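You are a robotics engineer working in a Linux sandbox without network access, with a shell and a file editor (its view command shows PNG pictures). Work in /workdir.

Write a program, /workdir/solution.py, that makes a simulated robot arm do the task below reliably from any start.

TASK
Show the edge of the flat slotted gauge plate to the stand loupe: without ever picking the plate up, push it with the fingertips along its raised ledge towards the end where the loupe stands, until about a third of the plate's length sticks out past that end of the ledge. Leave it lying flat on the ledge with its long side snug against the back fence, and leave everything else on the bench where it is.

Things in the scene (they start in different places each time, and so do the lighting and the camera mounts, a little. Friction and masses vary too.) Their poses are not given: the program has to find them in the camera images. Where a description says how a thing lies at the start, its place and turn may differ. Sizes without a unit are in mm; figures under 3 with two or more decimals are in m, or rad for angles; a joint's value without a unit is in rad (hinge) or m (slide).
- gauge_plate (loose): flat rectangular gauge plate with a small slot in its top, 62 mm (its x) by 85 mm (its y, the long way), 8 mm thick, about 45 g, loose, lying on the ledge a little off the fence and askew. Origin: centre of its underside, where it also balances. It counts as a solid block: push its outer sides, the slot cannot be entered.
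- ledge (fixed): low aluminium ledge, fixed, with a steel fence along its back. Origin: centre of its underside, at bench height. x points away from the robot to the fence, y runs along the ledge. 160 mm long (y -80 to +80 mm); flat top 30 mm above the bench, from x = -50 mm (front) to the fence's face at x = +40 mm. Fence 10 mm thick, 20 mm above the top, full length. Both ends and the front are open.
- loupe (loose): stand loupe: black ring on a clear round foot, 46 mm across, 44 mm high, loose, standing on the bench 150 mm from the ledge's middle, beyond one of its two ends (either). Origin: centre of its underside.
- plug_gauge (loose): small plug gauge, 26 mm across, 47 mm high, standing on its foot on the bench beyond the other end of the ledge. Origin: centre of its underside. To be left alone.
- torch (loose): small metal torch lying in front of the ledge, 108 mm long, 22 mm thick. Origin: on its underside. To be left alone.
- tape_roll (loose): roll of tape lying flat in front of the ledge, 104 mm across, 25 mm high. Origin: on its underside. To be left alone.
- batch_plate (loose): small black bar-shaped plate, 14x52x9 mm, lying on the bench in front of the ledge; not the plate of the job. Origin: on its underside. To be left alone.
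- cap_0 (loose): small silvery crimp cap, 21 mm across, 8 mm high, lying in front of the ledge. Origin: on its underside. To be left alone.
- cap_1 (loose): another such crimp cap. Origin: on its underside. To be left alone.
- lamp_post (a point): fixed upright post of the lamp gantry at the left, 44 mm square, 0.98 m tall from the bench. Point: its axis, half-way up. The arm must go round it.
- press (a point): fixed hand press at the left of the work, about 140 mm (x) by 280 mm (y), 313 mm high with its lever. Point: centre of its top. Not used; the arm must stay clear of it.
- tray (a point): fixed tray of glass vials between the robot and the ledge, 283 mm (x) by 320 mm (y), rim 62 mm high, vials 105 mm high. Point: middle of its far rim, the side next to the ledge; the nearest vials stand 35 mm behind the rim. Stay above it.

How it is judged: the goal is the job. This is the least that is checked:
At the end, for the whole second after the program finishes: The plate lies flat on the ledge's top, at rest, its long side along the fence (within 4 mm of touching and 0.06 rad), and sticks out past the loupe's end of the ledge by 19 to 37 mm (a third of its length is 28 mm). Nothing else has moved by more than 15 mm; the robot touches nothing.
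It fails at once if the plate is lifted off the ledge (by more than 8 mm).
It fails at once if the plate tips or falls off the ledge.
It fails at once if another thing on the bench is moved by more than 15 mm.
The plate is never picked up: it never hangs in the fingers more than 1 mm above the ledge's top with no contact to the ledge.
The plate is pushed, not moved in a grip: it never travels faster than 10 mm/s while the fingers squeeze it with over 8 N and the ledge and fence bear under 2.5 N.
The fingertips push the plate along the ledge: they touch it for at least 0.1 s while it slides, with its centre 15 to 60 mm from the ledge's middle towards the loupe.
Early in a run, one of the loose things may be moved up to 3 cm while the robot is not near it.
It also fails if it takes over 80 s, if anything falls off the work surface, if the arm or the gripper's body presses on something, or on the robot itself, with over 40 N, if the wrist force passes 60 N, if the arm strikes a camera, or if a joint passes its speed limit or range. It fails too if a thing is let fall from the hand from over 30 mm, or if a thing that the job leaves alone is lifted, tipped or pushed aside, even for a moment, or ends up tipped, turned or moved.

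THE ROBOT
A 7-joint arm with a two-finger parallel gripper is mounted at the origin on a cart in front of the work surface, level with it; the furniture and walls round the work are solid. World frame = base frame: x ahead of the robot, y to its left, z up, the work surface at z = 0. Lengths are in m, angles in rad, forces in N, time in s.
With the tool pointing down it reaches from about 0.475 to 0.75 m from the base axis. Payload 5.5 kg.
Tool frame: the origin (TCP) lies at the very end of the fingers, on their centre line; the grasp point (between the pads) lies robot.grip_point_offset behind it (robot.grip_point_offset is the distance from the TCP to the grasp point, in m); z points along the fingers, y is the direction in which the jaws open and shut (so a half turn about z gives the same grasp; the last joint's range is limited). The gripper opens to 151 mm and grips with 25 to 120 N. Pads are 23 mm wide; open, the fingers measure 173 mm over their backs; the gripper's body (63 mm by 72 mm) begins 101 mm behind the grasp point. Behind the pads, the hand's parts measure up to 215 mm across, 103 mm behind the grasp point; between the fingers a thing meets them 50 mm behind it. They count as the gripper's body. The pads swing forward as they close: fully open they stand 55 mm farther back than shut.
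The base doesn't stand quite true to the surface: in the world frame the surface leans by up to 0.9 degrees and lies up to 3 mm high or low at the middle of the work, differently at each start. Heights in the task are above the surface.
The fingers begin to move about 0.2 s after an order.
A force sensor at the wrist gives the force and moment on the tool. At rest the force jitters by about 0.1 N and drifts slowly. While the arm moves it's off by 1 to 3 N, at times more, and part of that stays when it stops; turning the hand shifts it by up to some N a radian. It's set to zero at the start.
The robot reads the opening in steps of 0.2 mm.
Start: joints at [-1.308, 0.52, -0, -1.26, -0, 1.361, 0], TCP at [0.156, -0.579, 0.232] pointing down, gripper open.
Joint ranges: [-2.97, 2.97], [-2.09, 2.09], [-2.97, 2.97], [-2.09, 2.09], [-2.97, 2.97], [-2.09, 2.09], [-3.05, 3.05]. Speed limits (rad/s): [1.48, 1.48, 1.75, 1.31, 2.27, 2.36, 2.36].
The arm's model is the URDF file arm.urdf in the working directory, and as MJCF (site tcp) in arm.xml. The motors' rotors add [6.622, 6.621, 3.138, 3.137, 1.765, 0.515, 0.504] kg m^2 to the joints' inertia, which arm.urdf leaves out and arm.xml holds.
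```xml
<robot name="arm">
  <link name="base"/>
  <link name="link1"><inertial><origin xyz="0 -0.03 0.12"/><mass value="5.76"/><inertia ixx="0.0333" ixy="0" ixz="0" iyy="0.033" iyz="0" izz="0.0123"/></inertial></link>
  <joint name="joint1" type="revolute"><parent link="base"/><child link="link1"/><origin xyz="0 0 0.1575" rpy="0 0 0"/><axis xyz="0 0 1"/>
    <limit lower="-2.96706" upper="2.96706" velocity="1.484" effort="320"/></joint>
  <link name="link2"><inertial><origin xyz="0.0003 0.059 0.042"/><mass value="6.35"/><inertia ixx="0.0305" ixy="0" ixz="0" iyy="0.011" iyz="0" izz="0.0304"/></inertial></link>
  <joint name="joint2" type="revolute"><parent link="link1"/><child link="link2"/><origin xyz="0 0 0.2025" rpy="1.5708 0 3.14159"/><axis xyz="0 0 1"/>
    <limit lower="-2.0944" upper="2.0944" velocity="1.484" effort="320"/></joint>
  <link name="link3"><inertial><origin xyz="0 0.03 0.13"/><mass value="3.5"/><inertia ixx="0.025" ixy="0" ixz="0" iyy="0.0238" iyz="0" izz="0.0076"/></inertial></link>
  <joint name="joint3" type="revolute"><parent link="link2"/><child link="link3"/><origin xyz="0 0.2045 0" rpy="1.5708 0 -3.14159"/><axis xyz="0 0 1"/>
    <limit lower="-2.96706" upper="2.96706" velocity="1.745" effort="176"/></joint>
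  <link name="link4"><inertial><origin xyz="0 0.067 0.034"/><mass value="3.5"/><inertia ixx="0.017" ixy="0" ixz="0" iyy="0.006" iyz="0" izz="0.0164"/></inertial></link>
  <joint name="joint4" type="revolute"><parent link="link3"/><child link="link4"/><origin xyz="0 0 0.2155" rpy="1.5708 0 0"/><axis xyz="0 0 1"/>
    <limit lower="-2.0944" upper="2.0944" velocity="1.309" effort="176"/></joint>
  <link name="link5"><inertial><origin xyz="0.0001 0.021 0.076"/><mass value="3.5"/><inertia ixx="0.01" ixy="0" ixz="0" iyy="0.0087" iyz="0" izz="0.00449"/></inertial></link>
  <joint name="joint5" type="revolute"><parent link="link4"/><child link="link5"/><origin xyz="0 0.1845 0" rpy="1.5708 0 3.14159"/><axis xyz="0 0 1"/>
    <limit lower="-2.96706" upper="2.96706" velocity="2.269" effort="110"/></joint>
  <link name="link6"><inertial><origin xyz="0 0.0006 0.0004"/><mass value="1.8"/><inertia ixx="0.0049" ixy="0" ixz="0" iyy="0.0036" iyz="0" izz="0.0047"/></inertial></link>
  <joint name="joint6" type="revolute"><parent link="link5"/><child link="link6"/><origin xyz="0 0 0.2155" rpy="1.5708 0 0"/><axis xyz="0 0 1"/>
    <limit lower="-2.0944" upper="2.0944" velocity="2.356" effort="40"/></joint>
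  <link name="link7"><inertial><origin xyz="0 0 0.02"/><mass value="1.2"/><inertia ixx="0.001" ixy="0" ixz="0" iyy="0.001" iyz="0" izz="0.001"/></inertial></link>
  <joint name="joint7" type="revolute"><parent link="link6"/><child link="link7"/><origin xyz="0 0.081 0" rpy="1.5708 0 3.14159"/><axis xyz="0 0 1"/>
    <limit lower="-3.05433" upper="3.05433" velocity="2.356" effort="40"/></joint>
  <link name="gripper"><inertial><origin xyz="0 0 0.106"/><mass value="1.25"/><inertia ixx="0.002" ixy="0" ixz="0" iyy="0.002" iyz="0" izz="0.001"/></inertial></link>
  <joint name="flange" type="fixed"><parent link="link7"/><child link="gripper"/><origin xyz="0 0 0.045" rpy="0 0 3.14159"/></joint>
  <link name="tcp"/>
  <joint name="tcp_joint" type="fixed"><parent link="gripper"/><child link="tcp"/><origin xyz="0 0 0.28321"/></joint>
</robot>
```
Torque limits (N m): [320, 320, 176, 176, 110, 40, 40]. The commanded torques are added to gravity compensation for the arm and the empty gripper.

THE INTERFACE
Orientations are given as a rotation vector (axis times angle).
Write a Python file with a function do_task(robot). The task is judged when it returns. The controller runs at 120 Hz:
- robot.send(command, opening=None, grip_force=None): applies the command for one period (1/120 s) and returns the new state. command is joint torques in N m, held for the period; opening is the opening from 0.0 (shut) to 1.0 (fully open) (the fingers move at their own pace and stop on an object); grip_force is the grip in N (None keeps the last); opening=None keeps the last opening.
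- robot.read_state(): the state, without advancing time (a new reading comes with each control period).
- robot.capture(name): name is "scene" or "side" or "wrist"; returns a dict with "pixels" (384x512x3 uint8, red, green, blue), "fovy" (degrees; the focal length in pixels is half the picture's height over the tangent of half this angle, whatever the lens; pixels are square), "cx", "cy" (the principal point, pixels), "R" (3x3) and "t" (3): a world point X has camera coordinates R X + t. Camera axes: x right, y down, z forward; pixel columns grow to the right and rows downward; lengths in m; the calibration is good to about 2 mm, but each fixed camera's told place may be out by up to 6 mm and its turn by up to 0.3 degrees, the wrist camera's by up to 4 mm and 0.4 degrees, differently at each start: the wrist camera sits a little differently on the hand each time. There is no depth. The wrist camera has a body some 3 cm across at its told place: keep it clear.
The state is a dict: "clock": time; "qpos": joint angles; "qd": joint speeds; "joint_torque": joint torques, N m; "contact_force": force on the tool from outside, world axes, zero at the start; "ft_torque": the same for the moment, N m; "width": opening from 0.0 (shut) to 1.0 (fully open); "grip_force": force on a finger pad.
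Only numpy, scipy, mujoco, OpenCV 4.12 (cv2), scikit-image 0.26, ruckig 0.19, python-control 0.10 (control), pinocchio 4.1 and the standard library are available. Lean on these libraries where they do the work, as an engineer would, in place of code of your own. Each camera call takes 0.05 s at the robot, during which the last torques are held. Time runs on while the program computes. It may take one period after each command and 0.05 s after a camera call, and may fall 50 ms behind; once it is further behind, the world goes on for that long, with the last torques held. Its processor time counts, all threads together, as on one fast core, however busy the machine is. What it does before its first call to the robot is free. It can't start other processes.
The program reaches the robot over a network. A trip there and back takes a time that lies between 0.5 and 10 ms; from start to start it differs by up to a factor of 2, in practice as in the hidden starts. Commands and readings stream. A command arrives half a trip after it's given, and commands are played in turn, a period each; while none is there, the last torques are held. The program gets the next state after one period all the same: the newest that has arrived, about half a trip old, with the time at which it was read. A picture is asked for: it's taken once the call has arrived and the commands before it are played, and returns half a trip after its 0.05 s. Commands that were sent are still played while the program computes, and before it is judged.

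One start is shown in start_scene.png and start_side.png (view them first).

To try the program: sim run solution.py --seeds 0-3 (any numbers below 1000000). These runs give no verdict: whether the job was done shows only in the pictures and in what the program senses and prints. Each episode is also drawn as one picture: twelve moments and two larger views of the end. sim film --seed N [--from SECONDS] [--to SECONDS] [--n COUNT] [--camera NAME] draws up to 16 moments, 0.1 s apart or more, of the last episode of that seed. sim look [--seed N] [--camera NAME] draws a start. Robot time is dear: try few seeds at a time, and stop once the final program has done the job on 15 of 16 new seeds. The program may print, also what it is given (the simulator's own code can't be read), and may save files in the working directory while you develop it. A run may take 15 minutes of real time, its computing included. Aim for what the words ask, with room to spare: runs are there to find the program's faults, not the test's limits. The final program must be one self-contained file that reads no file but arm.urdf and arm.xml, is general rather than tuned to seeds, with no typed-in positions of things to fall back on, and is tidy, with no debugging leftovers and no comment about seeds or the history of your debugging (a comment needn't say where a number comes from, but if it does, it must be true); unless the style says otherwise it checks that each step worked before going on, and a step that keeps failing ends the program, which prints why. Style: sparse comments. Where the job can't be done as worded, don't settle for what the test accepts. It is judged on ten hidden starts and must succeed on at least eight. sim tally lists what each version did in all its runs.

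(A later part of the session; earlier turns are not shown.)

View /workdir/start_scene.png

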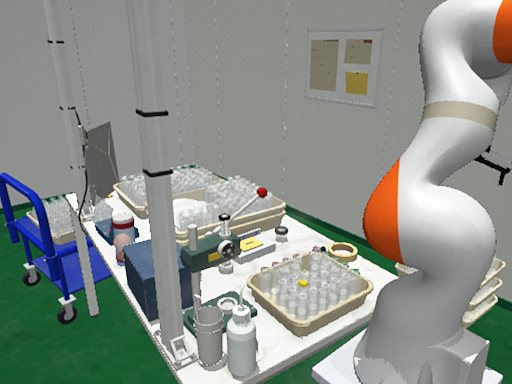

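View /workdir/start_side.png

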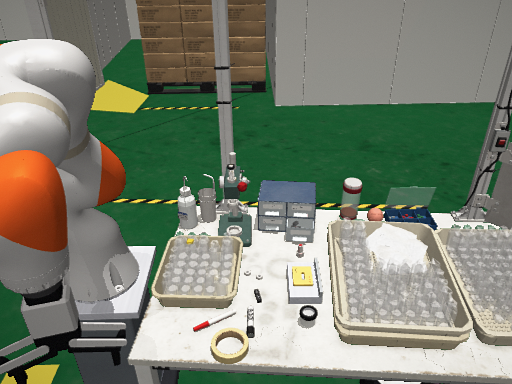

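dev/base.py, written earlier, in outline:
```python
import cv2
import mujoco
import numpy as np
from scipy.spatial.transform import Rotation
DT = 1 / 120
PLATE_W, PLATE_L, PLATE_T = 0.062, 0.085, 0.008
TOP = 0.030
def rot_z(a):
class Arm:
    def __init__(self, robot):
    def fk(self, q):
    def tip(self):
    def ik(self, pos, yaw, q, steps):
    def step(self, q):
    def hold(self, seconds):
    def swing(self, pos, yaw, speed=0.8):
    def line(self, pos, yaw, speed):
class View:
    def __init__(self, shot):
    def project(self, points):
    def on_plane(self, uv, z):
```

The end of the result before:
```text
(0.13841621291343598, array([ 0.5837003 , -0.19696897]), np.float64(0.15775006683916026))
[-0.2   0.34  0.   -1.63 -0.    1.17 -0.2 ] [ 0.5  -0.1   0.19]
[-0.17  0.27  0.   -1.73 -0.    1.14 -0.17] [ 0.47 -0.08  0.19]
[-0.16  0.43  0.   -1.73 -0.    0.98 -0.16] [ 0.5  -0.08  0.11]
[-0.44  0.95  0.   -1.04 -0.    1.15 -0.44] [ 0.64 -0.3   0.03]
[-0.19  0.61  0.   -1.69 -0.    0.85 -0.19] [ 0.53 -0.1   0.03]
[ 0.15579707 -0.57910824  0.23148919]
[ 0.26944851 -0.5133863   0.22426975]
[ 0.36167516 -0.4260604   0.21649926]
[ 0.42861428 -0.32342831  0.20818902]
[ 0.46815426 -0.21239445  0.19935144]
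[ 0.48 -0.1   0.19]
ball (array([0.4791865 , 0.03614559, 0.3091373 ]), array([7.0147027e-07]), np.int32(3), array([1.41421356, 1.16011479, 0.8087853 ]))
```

```bash
cd /workdir; sed -i 's/c\[1\]-0.018/c[1]-0.03/' dev/p1.py; sim run dev/p1.py --seeds 10-11; sim run dev/p1.py --seeds 14; ls dev pics
```

```text
seed 10: stopped at 0.00 s: the program stopped with an error, or used up its computing time (0.0 s)
  peaks (forces smoothed over 0.04 s; joint_speed as a share of its limit): {'wrist_N': 0.0, 'joint_speed': 0.0}
  printed:
    Traceback (most recent call last):
      File "/workdir/dev/p1.py", line 123, in do_task
        arm.hold(0.05)
        ~~~~~~~~^^^^^^
      File "/workdir/dev/p1.py", line 74, in hold
        self.step(self.q)
        ~~~~~~~~~^^^^^^^^
      File "/workdir/dev/p1.py", line 64, in step
        mujoco.mj_fullM(self.model, self.mass, self.data.qM)
        ~~~~~~~~~~~~~~~^^^^^^^^^^^^^^^^^^^^^^^^^^^^^^^^^^^^^
    TypeError: mj_fullM(): incompatible function arguments. The following argument types are supported:
        1. (m: mujoco._structs.MjModel, d: mujoco._structs.MjData, dst: typing.Annotated[numpy.typing.NDArray[numpy.float64], "[m, n]", "flags.writeable", "flags.c_contiguous"]) -> None
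    
    Invoked with: <mujoco._structs.MjModel object at 0x7f972ebc7d70>, array([[0., 0., 0., 0., 0., 0., 0.],
           [0., 0., 0., 0., 0., 0., 0.],
           [0., 0., 0., 0., 0., 0., 0.],
           [0., 0., 0., 0., 0., 0., 0.],
           [0., 0., 0., 0., 0., 0., 0.],
           [0., 0., 0., 0., 0., 0., 0.],
           [0., 0., 0., 0., 0., 0., 0.]]), array([ 9.36583988e+00,  1.06159409e+01,  2.00964176e-02,  4.20982729e+00,
            5.36047600e-02,  1.60160721e+00,  4.25417106e+00, -8.20044336e-03,
           -1.32884605e+00,  5.58887767e-03,  1.84991328e+00, -1.88544278e-02,
            1.96819094e-01,  2.81790861e-02,  2.39329530e-01,  6.02221848e-01,
           -3.74184903e-07, -1.21535179e-01,  2.73587386e-06, -2.87570063e-02,
            3.40072332e-06,  5.06000000e-01, -7.34641021e-09,  4.16146014e-04,
           -4.82056424e-08, -1.73589798e-03,  6.64251260e-08, -1.99999896e-03])
seed 11: stopped at 0.00 s: the program stopped with an error, or used up its computing time (0.0 s)
  peaks (forces smoothed over 0.04 s; joint_speed as a share of its limit): {'wrist_N': 0.0, 'joint_speed': 0.0}
  printed:
    Traceback (most recent call last):
      File "/workdir/dev/p1.py", line 123, in do_task
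        arm.hold(0.05)
        ~~~~~~~~^^^^^^
      File "/workdir/dev/p1.py", line 74, in hold
        self.step(self.q)
        ~~~~~~~~~^^^^^^^^
      File "/workdir/dev/p1.py", line 64, in step
        mujoco.mj_fullM(self.model, self.mass, self.data.qM)
        ~~~~~~~~~~~~~~~^^^^^^^^^^^^^^^^^^^^^^^^^^^^^^^^^^^^^
    TypeError: mj_fullM(): incompatible function arguments. The following argument types are supported:
        1. (m: mujoco._structs.MjModel, d: mujoco._structs.MjData, dst: typing.Annotated[numpy.typing.NDArray[numpy.float64], "[m, n]", "flags.writeable", "flags.c_contiguous"]) -> None
    
    Invoked with: <mujoco._structs.MjModel object at 0x7f57d35c03b0>, array([[0., 0., 0., 0., 0., 0., 0.],
           [0., 0., 0., 0., 0., 0., 0.],
           [0., 0., 0., 0., 0., 0., 0.],
           [0., 0., 0., 0., 0., 0., 0.],
           [0., 0., 0., 0., 0., 0., 0.],
           [0., 0., 0., 0., 0., 0., 0.],
           [0., 0., 0., 0., 0., 0., 0.]]), array([ 9.36578029e+00,  1.06158652e+01,  2.01003720e-02,  4.20982954e+00,
            5.36128967e-02,  1.60159237e+00,  4.25416638e+00, -8.19975986e-03,
           -1.32880586e+00,  5.59368988e-03,  1.84991376e+00, -1.88541524e-02,
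            1.96817840e-01,  2.81788461e-02,  2.39325445e-01,  6.02221848e-01,
           -3.74181241e-07, -1.21532843e-01,  2.91510024e-06, -2.87629793e-02,
            3.70842874e-06,  5.06000000e-01, -7.34641020e-09,  4.16117685e-04,
           -5.12353969e-08, -1.73593999e-03,  6.27916000e-08, -1.99999889e-03])
2 run
seed 14: stopped at 0.00 s: the program stopped with an error, or used up its computing time (0.0 s)
  peaks (forces smoothed over 0.04 s; joint_speed as a share of its limit): {'wrist_N': 0.0, 'joint_speed': 0.0}
  printed:
    Traceback (most recent call last):
      File "/workdir/dev/p1.py", line 123, in do_task
        arm.hold(0.05)
        ~~~~~~~~^^^^^^
      File "/workdir/dev/p1.py", line 74, in hold
        self.step(self.q)
        ~~~~~~~~~^^^^^^^^
      File "/workdir/dev/p1.py", line 64, in step
        mujoco.mj_fullM(self.model, self.mass, self.data.qM)
        ~~~~~~~~~~~~~~~^^^^^^^^^^^^^^^^^^^^^^^^^^^^^^^^^^^^^
    TypeError: mj_fullM(): incompatible function arguments. The following argument types are supported:
        1. (m: mujoco._structs.MjModel, d: mujoco._structs.MjData, dst: typing.Annotated[numpy.typing.NDArray[numpy.float64], "[m, n]", "flags.writeable", "flags.c_contiguous"]) -> None
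    
    Invoked with: <mujoco._structs.MjModel object at 0x7f88727f99f0>, array([[0., 0., 0., 0., 0., 0., 0.],
           [0., 0., 0., 0., 0., 0., 0.],
           [0., 0., 0., 0., 0., 0., 0.],
           [0., 0., 0., 0., 0., 0., 0.],
           [0., 0., 0., 0., 0., 0., 0.],
           [0., 0., 0., 0., 0., 0., 0.],
           [0., 0., 0., 0., 0., 0., 0.]]), array([ 9.36582889e+00,  1.06159248e+01,  2.01055254e-02,  4.20982764e+00,
            5.36215488e-02,  1.60160415e+00,  4.25416992e+00, -8.20072244e-03,
           -1.32883741e+00,  5.59638841e-03,  1.84991340e+00, -1.88502586e-02,
            1.96819258e-01,  2.81756458e-02,  2.39329359e-01,  6.02221848e-01,
           -3.74184013e-07, -1.21534612e-01,  5.44881025e-06, -2.87583073e-02,
            6.82317363e-06,  5.06000000e-01, -7.34641021e-09,  4.16139132e-04,
           -9.40608474e-08, -1.73590645e-03,  9.72572303e-08, -1.99999895e-03])
1 run
dev:
base.py
g.py
p0.pkl
p0.py
p1.py
t.py
tail1.py

pics:
look_1.png
look_10.png
look_11.png
look_12.png
look_13.png
look_14.png
look_15.png
look_16.png
look_2.png
look_3.png
look_4.png
look_5.png
look_6.png
look_7.png
look_8.png
look_9.png
```

```bash
cd /workdir; sed -i 's/mj_fullM(self.model, self.mass, self.data.qM)/mj_fullM(self.model, self.data, self.mass)/' dev/p1.py dev/base.py; sim run dev/p1.py --seeds 14; ls dev
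```

```text
seed 14: ran (6.13 s)
  peaks (forces smoothed over 0.04 s; joint_speed as a share of its limit): {'wrist_N': 1.38, 'joint_speed': 0.54}
  printed:
    0.10205716695151801 [ 0.57174641 -0.06436254] 0.013916177667451679
seed 14 drawn, picture: /workdir/pics/film_5_14.png
1 run
base.py
e_571_64.pkl
g.py
p0.pkl
p0.py
p1.py
t.py
tail1.py
```

```bash
cd /workdir; cat > dev/v.py <<'E'
import pickle,glob,cv2,numpy as np,sys
np.set_printoptions(precision=2,suppress=True,linewidth=150)
rows=[]
for f in sys.argv[1:]:
    d=pickle.load(open(f,'rb'))
    rows.append(np.hstack([cv2.resize(d[k]['pixels'][...,::-1],None,fx=1.8,fy=1.8,interpolation=cv2.INTER_CUBIC) for k in('w0','w1')]))
    L=d['log']
    if len(sys.argv)==2:
      for r in L[::20]: print(r[0].round(2),(r[25:28]-r[28:31])*1e3,r[15:22],r[22:25],r[31].round(3))
cv2.imwrite('/tmp/z.png',np.vstack(rows))
E
python dev/v.py dev/e_571_64.pkl
```

View /tmp/z.png

View /workdir/pics/film_5_14.png

```text
0.01 [0.   0.   0.01] [ 0.04  0.21 -0.1  -0.03  0.02  0.01 -0.  ] [ 0.03  0.03 -0.  ] 1.0
0.29 [-0.03 -0.04  0.03] [ 0.73 -0.35  0.13 -0.16  0.06  0.   -0.01] [ 0.15 -0.13 -0.04] 0.946
0.46 [ 0.04  0.01 -0.  ] [ 5.63 -0.74  0.91 -0.59  0.11 -0.03 -0.05] [-0.88 -0.05  0.26] 0.787
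0.62 [ 0.1   0.05 -0.02] [ 8.36 -1.08  1.3  -0.9   0.18 -0.06 -0.09] [-1.53 -0.17 -0.25] 0.572
0.79 [ 0.09  0.02 -0.01] [ 9.82 -1.35  1.44 -1.28  0.19 -0.04 -0.1 ] [-1.25  0.16  0.75] 0.393
0.96 [ 0.06 -0.04 -0.  ] [10.15 -1.31  1.36 -1.43  0.24 -0.04 -0.1 ] [-0.81 -0.48 -0.05] 0.216
1.12 [ 0.05 -0.08 -0.01] [ 8.88 -1.62  0.93 -1.37  0.08  0.01 -0.11] [-0.92 -1.19 -0.59] 0.038
1.29 [ 0.05 -0.11 -0.  ] [ 7.17 -1.72  0.48 -1.31  0.05  0.04 -0.09] [-0.17 -1.58 -1.14] 0.0
1.46 [ 0.04 -0.12  0.01] [ 4.88 -1.5   0.08 -1.08  0.04  0.08 -0.07] [ 1.41 -1.83  0.54] -0.0
1.62 [ 0.01 -0.1   0.02] [ 2.09 -0.97 -0.38 -0.79 -0.04  0.08 -0.05] [ 2.3  -0.1  -1.07] -0.0
1.79 [-0.04 -0.09  0.01] [-0.59 -0.96 -0.8  -0.36 -0.16  0.09 -0.02] [2.38 0.82 0.23] -0.0
1.96 [-0.07 -0.07  0.01] [-2.8  -0.26 -0.94  0.09 -0.14  0.08  0.  ] [ 0.22 -0.37 -1.18] -0.0
2.12 [-0.11 -0.07  0.02] [-5.34  0.15 -1.43  0.29 -0.21  0.08  0.04] [ 0.48  1.52 -0.06] -0.0
2.29 [-0.12 -0.05 -0.  ] [-6.36  0.75 -1.37  0.68 -0.16  0.05  0.05] [-0.1   1.33 -0.14] -0.0
2.46 [-0.09 -0.01 -0.01] [-6.8   0.67 -1.36  0.81 -0.19  0.04  0.06] [-0.32  1.42 -0.7 ] -0.0
2.62 [-0.06  0.02 -0.01] [-5.59  0.76 -1.02  0.71 -0.17  0.04  0.05] [ 0.41  1.64 -0.25] -0.0
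2.79 [-0.04  0.07 -0.01] [-3.04  0.37 -0.58  0.33 -0.1   0.01  0.03] [-0.09  0.21 -0.18] -0.0
2.96 [-0.03  0.11 -0.02] [-0.27 -0.47 -0.07  0.18  0.03  0.02 -0.  ] [-0.2   0.23 -0.19] 0.0
3.12 [ 0.    0.08 -0.  ] [-0.01 -0.13  0.03  0.04  0.01 -0.01  0.01] [ 0.02  0.26 -0.45] 0.0
3.35 [-0.    0.01 -0.01] [ 0.13 -0.15  0.03  0.07  0.   -0.01 -0.  ] [-0.08  0.16 -0.23] -0.0
3.52 [ 0.01  0.02 -0.01] [ 0.26  5.89  0.1  -2.32  0.02 -0.57  0.02] [0.47 0.09 0.73] 0.0
3.68 [-0.03  0.   -0.11] [ 0.02  5.73  0.03 -1.71  0.03 -0.53  0.01] [0.18 0.66 0.14] 0.0
3.85 [-0.01 -0.02  0.03] [ 0.06  1.66 -0.01 -0.    0.02 -0.14  0.01] [ 0.75  0.37 -0.84] -0.0
4.02 [-0.02 -0.    0.14] [ 0.02 -3.95 -0.04  1.47 -0.05  0.28  0.01] [ 0.71  0.54 -0.19] -0.0
4.18 [-0.01  0.    0.16] [-0.27 -6.15  0.02  1.52 -0.02  0.44 -0.01] [-0.15 -0.1  -1.22] 0.0
4.35 [ 0.03 -0.01  0.07] [ 0.08 -0.39  0.01  0.06  0.01  0.03 -0.01] [ 0.3   0.34 -0.24] 0.0
4.52 [ 0.05  0.01 -0.14] [-0.13 -0.26 -0.05  0.08 -0.01  0.01 -0.02] [0.26 0.2  0.19] 0.0
4.74 [ 0.01 -0.06 -0.05] [ 0.26 -0.13  0.21 -0.06  0.06 -0.02  0.01] [0.2  0.25 0.13] 0.0
```

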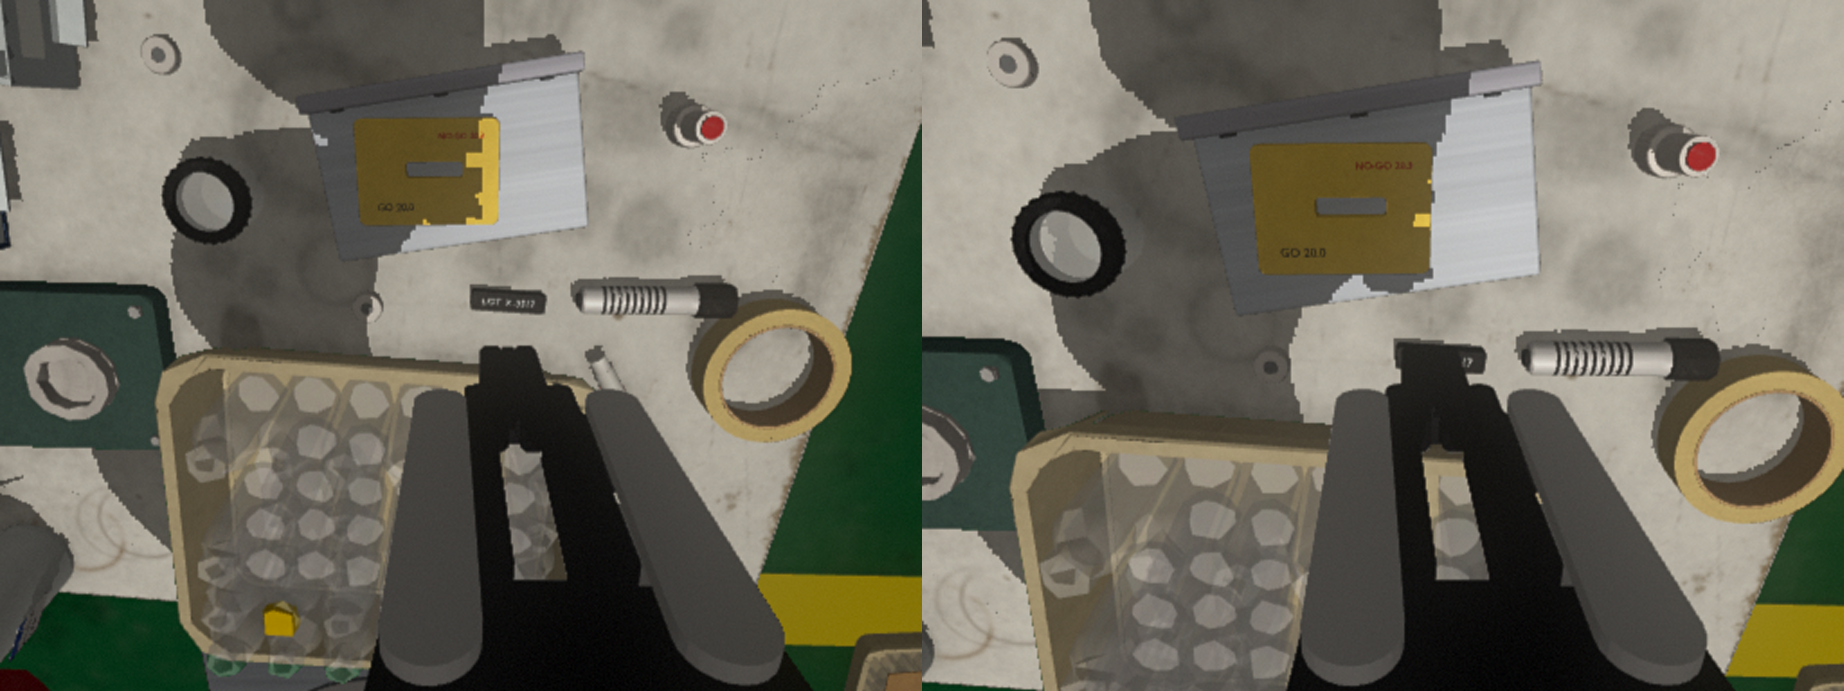

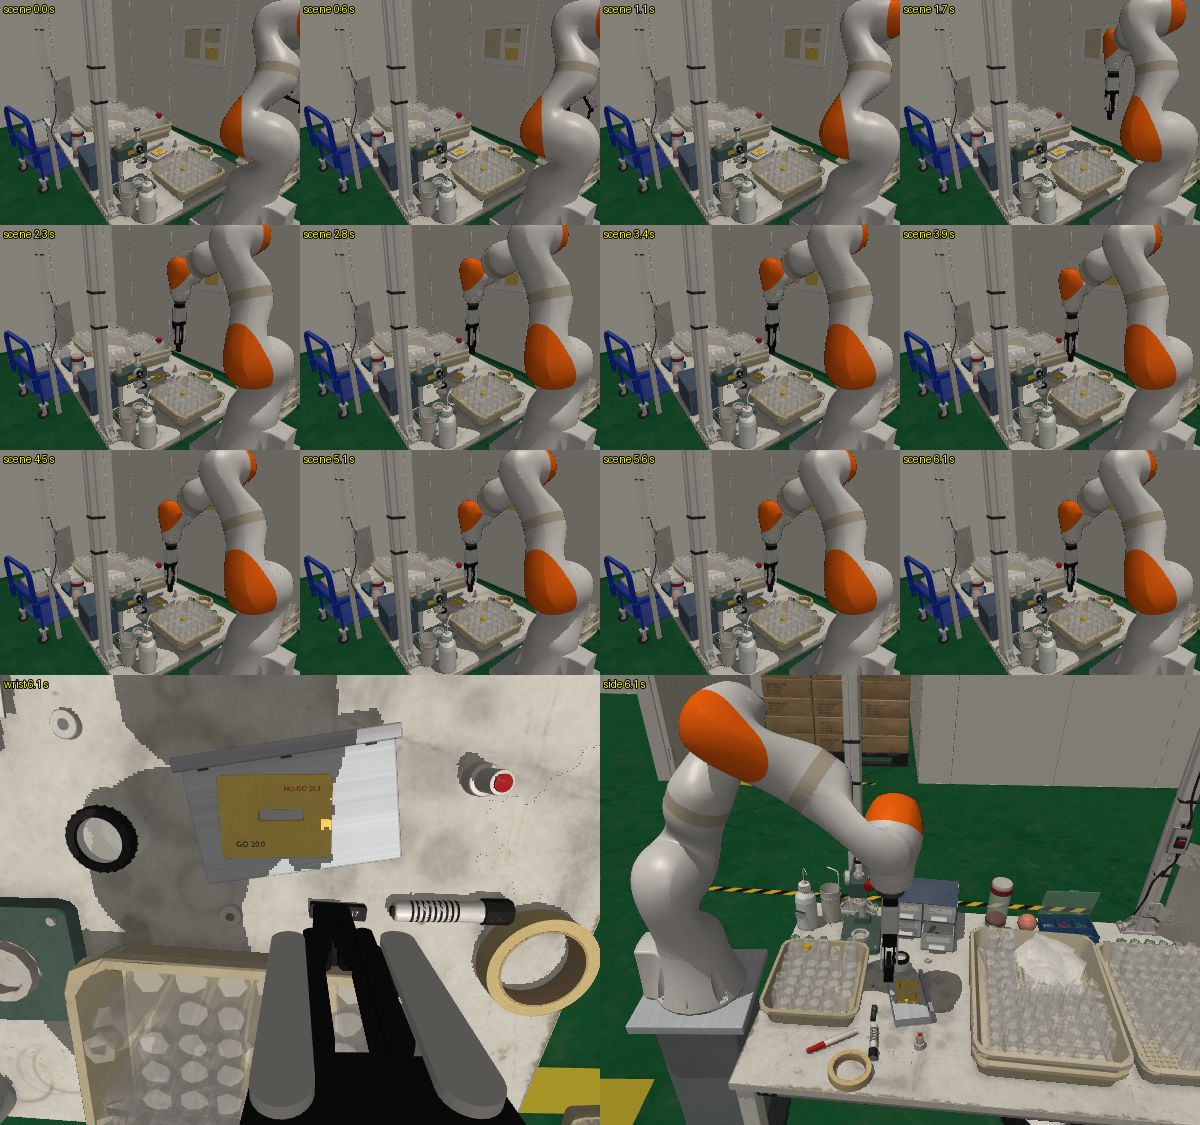

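```bash
cd /workdir; sim run dev/p1.py --seeds 8-11 | grep -v peaks;  sim run dev/p1.py --seeds 5-6| grep -v peaks; cat > dev/v2.py <<'E'
import pickle,glob,cv2,numpy as np,sys
rows=[]
for f in sorted(glob.glob('dev/e_*.pkl')):
    d=pickle.load(open(f,'rb'));r=[]
    for k in('w0','w1'):
        a=d[k]['pixels'][:230,20:480]; l=np.log(a+4.0); c=np.clip(128+600*(l[...,2]-l[...,0]),0,255).astype(np.uint8)
        r+=[a[...,::-1],np.dstack([c]*3)]
    rows.append(np.hstack(r));print(f)
cv2.imwrite('/tmp/z.png',np.vstack(rows))
E
python dev/v2.py
```

View /tmp/z.png

```text
seed 8: ran (6.03 s)
  printed:
    0.14153420894967716 [ 0.64361835 -0.10832832] 0.08632618364259348
seed 9: ran (6.03 s)
  printed:
    0.1380646426565011 [ 0.60800856 -0.09710561] -0.20456605860252886
seed 10: ran (5.69 s)
  printed:
    0.1447251492525259 [ 0.58208746 -0.17424855] 0.1590813144890637
seed 11: ran (5.73 s)
  printed:
    0.13102065985884814 [ 0.61460763 -0.17714068] -0.26889737789448276
seed 8 drawn, picture: /workdir/pics/film_9_8.png
seed 9 drawn, picture: /workdir/pics/film_9_9.png
seed 10 drawn, picture: /workdir/pics/film_9_10.png
seed 11 drawn, picture: /workdir/pics/film_9_11.png
4 run
seed 5: ran (5.99 s)
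  printed:
    0.1265260616703744 [ 0.60041523 -0.10972176] -0.1735748529972767
seed 6: ran (5.94 s)
  printed:
    0.14213441985858766 [ 0.59322643 -0.11549228] -0.09683799671551618
seed 5 drawn, picture: /workdir/pics/film_11_5.png
seed 6 drawn, picture: /workdir/pics/film_11_6.png
2 run
dev/e_571_64.pkl
dev/e_582_174.pkl
dev/e_593_115.pkl
dev/e_600_109.pkl
dev/e_608_97.pkl
dev/e_614_177.pkl
dev/e_643_108.pkl
```

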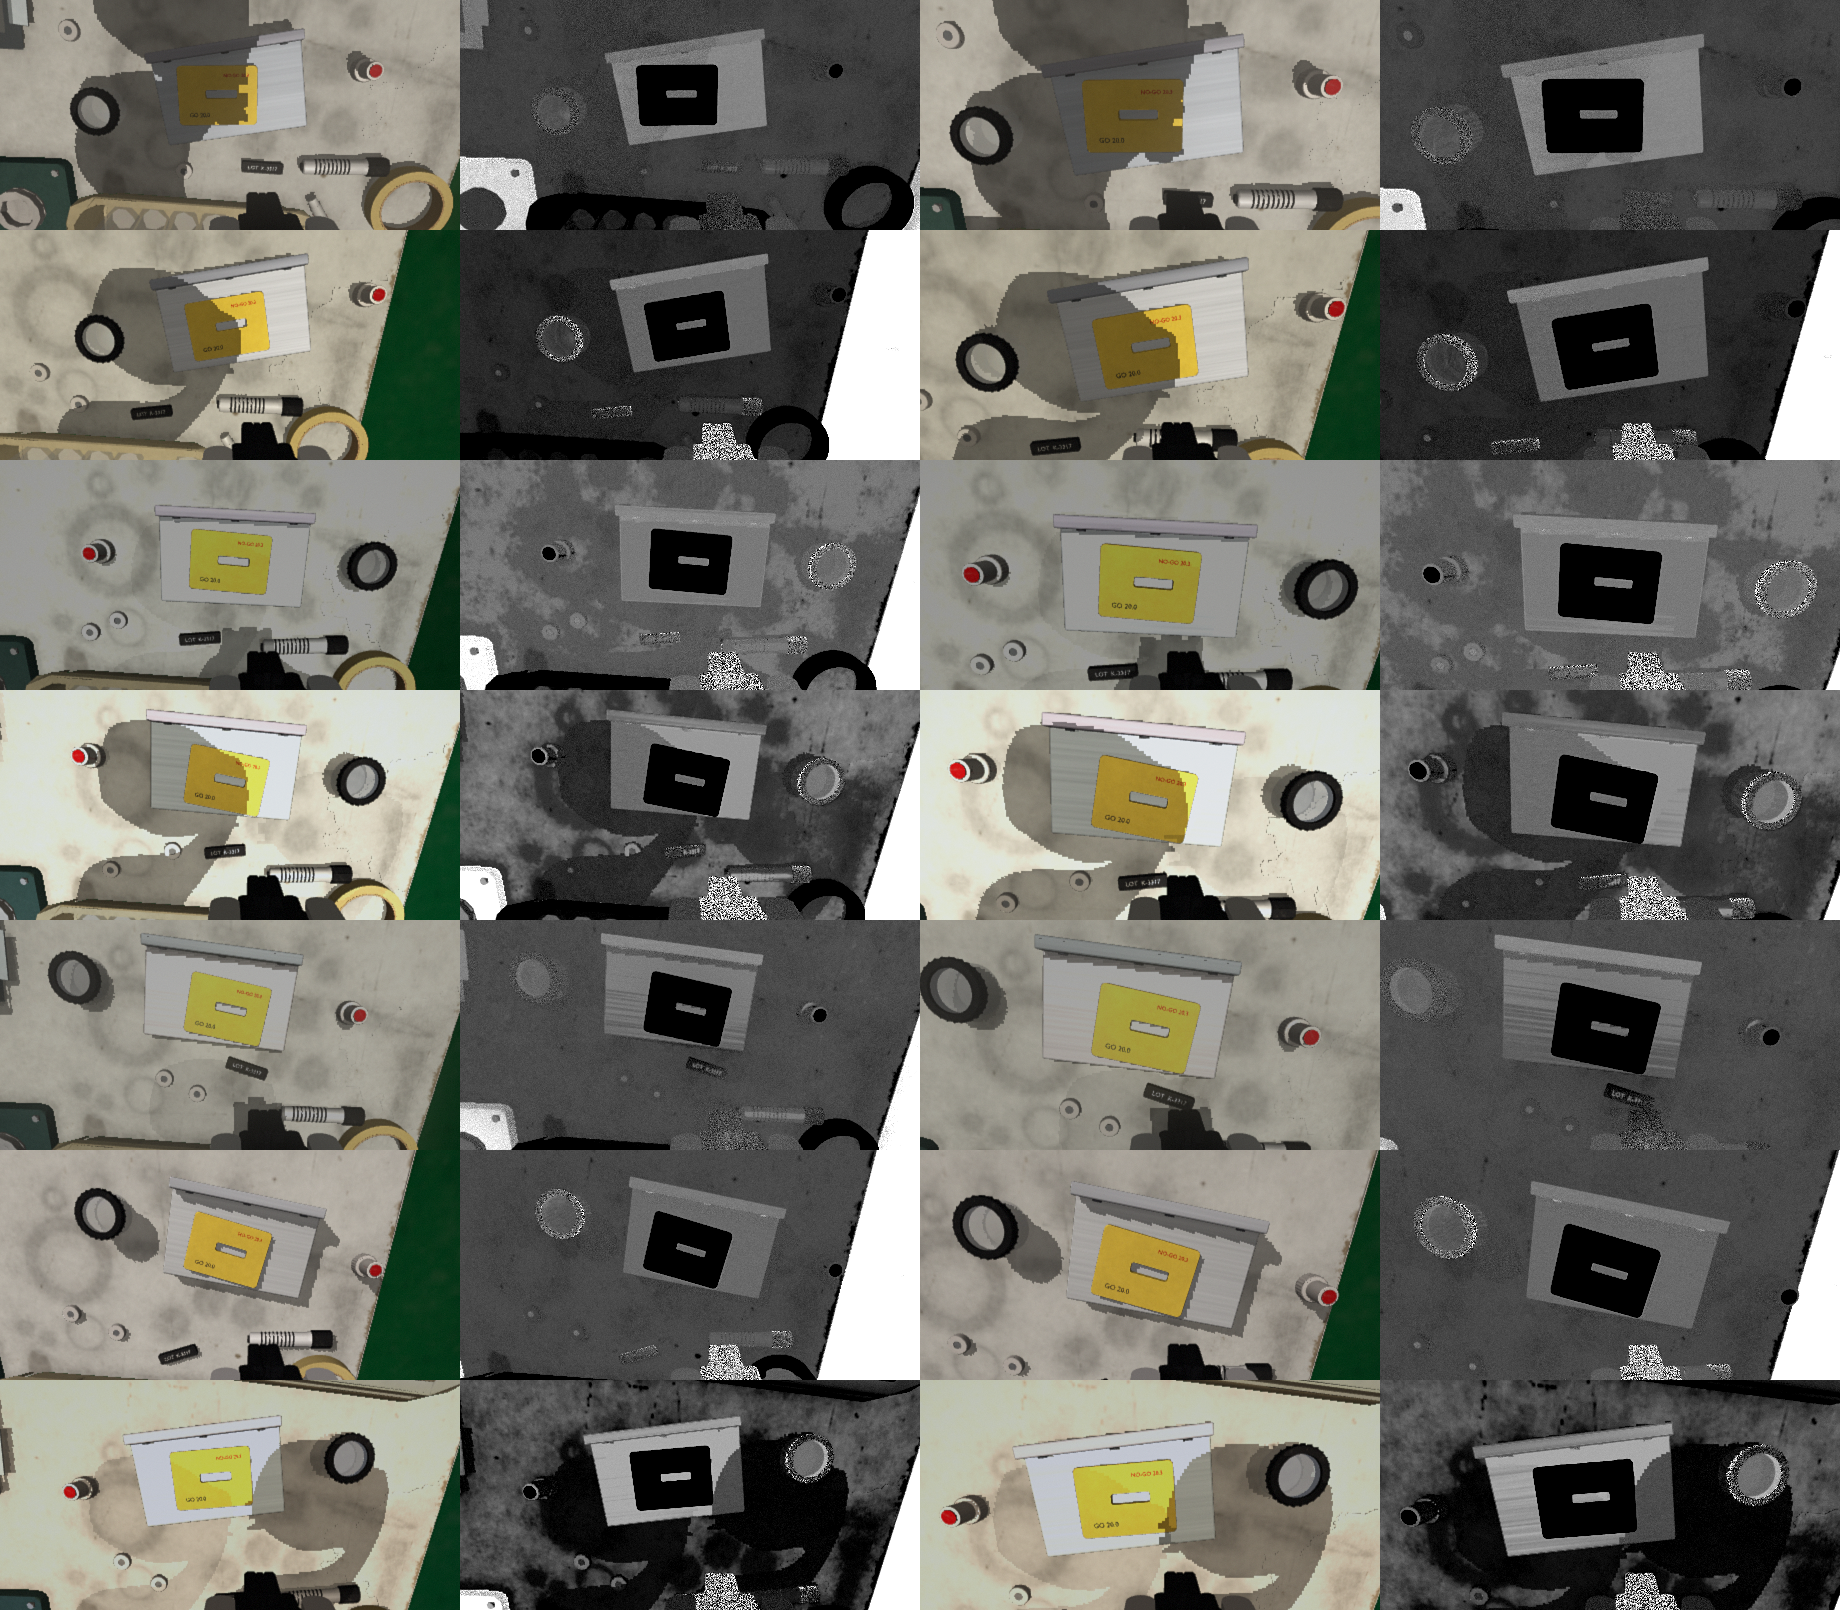

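```bash
cd /workdir; for s in $(seq 16 75); do echo $s $(sim look --seed $s --camera side | awk '{print $2}'); done > /tmp/l2; cat > dev/t2.py <<'E'
from base import *
import pickle,glob
np.set_printoptions(precision=3,suppress=True)
for f in sorted(glob.glob('dev/e_*.pkl')):
  d=pickle.load(open(f,'rb'));A=[];b=[]
  for n in('scene','side'):
    v=View(d[n]);r=v.rgb.astype(int);m=(r[...,0]-r[...,1]>50)&(r[...,0]>1.5*r[...,1])&(abs(r[...,1]-r[...,2])<20)
    u=v.project(np.array([.479,.036,.309]));yy,xx=np.mgrid[:384,:512];m&=np.hypot(xx-u[0],yy-u[1])<14
    ys,xs=np.nonzero(m);uv=np.array([[xs.mean(),ys.mean()]]);r=v.on_plane(uv,0)[0]-v.eye;r/=np.linalg.norm(r);P=np.eye(3)-np.outer(r,r);A.append(P);b.append(P@v.eye)
  print('ball',np.linalg.lstsq(np.vstack(A),np.hstack(b),rcond=None)[0],np.sqrt(len(xs)/np.pi)/v.f*1.33)
ref=d['side'];s=cv2.SIFT_create();k0,d0=s.detectAndCompute(ref['pixels'][...,1].copy(),np.pad(np.ones((200,362),np.uint8),((184,0),(150,0))))
out=[]
for l in open('/tmp/l2'):
    n,f=l.split();im=cv2.imread(f)[...,::-1].copy();k,dd=s.detectAndCompute(im[...,1].copy(),None)
    ms=[a for a,b in cv2.BFMatcher().knnMatch(d0,dd,k=2) if a.distance<.75*b.distance]
    H,_=cv2.findHomography(np.float32([k[m.trainIdx].pt for m in ms]),np.float32([k0[m.queryIdx].pt for m in ms]),cv2.RANSAC,1.5)
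    r=spot_plate(View(dict(ref,pixels=cv2.warpPerspective(im,H,(512,384)))));out.append(np.r_[int(n),r[0],r[1],r[2]])
out=np.array(out);print(out[np.argsort(-out[:,3])])
cv2.imwrite('/tmp/z.png',cv2.resize(d['w1']['pixels'][170:300,220:360,::-1],None,fx=6,fy=6,interpolation=cv2.INTER_NEAREST)*2)
E
python dev/t2.py
```

View /tmp/z.png

```text
ball [0.469 0.04  0.309] 0.01485557292998666
ball [0.471 0.039 0.319] 0.01445935291448473
ball [0.481 0.037 0.319] 0.01445935291448473
ball [0.47  0.038 0.315] 0.014257114242347603
ball [0.469 0.042 0.313] 0.013948259254829978
ball [0.468 0.041 0.31 ] 0.014358589645661043
ball [0.478 0.032 0.314] 0.014358589645661043
[[39.     0.131  0.532 -0.024 -0.139]
 [66.     0.13   0.575 -0.055  0.12 ]
 [37.     0.15   0.617 -0.056 -0.032]
 [53.     0.143  0.558 -0.069  0.21 ]
 [34.     0.064  0.58  -0.071 -0.076]
 [56.     0.155  0.616 -0.071  0.065]
 [19.     0.147  0.588 -0.073 -0.167]
 [46.     0.14   0.606 -0.073  0.128]
 [35.     0.112  0.625 -0.073  0.289]
 [45.     0.131  0.646 -0.075  0.15 ]
 [58.     0.162  0.584 -0.076 -0.198]
 [55.     0.104  0.612 -0.078 -0.072]
 [26.     0.129  0.59  -0.087  0.081]
 [30.     0.085  0.614 -0.089 -0.075]
 [62.     0.14   0.66  -0.091  0.004]
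 [68.     0.146  0.598 -0.092  0.051]
 [75.     0.133  0.651 -0.092  0.19 ]
 [44.     0.137  0.585 -0.093  0.145]
 [52.     0.14   0.643 -0.094 -0.328]
 [18.     0.139  0.617 -0.095  0.013]
 [17.     0.143  0.598 -0.095  0.093]
 [36.     0.139  0.579 -0.102  0.053]
 [63.     0.062  0.648 -0.105 -0.077]
 [27.     0.156  0.583 -0.106 -0.093]
 [71.     0.108  0.584 -0.121 -0.057]
 [65.     0.15   0.657 -0.121 -0.212]
 [74.     0.155  0.575 -0.122  0.115]
 [59.     0.123  0.626 -0.122  0.304]
 [28.     0.11   0.619 -0.124 -0.076]
 [50.     0.142  0.586 -0.125  0.201]
 [51.     0.078  0.631 -0.125 -0.075]
 [24.     0.128  0.641 -0.126 -0.093]
 [47.     0.076  0.649 -0.126 -0.053]
 [38.     0.137  0.583 -0.126 -0.176]
 [31.     0.116  0.645 -0.128 -0.095]
 [73.     0.166  0.556 -0.128  0.105]
 [33.     0.114  0.654 -0.128 -0.076]
 [42.     0.125  0.57  -0.132  0.143]
 [41.     0.121  0.646 -0.134 -0.076]
 [32.     0.114  0.577 -0.14  -0.054]
 [57.     0.11   0.591 -0.14  -0.074]
 [23.     0.154  0.627 -0.146 -0.244]
 [64.     0.063  0.634 -0.148 -0.074]
 [49.     0.122  0.62  -0.161  0.173]
 [21.     0.146  0.643 -0.162 -0.267]
 [43.     0.143  0.592 -0.164  0.071]
 [25.     0.133  0.634 -0.164 -0.007]
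 [48.     0.119  0.579 -0.165  0.076]
 [22.     0.14   0.639 -0.166  0.129]
 [61.     0.096  0.632 -0.17  -0.089]
 [20.     0.15   0.596 -0.172  0.142]
 [40.     0.137  0.608 -0.176 -0.211]
 [60.     0.115  0.625 -0.177  0.317]
 [69.     0.128  0.588 -0.178 -0.154]
 [72.     0.144  0.586 -0.181 -0.272]
 [16.     0.14   0.625 -0.182  0.023]
 [67.     0.104  0.602 -0.187 -0.11 ]
 [70.     0.101  0.651 -0.2   -0.066]
 [54.     0.095  0.612 -0.203 -0.073]
 [29.     0.126  0.603 -0.207 -0.112]]
```

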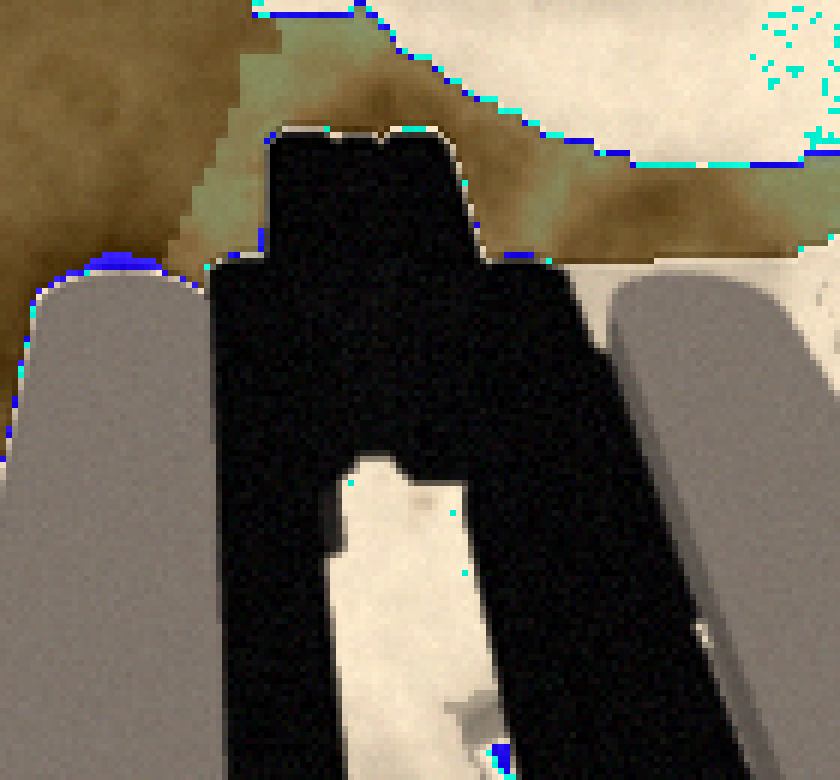

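```bash
cd /workdir; python -c "
import cv2,numpy as np
D=dict(l.split() for l in open('/tmp/l2'))
a=[cv2.resize(cv2.imread(D[k])[150:384,180:400],None,fx=1.7,fy=1.7,interpolation=cv2.INTER_CUBIC) for k in '39 66 37 53 73 34 64 29'.split()]
cv2.imwrite('/tmp/z.png',np.vstack([np.hstack(a[i:i+4]) for i in (0,4)]))"
```

View /tmp/z.png

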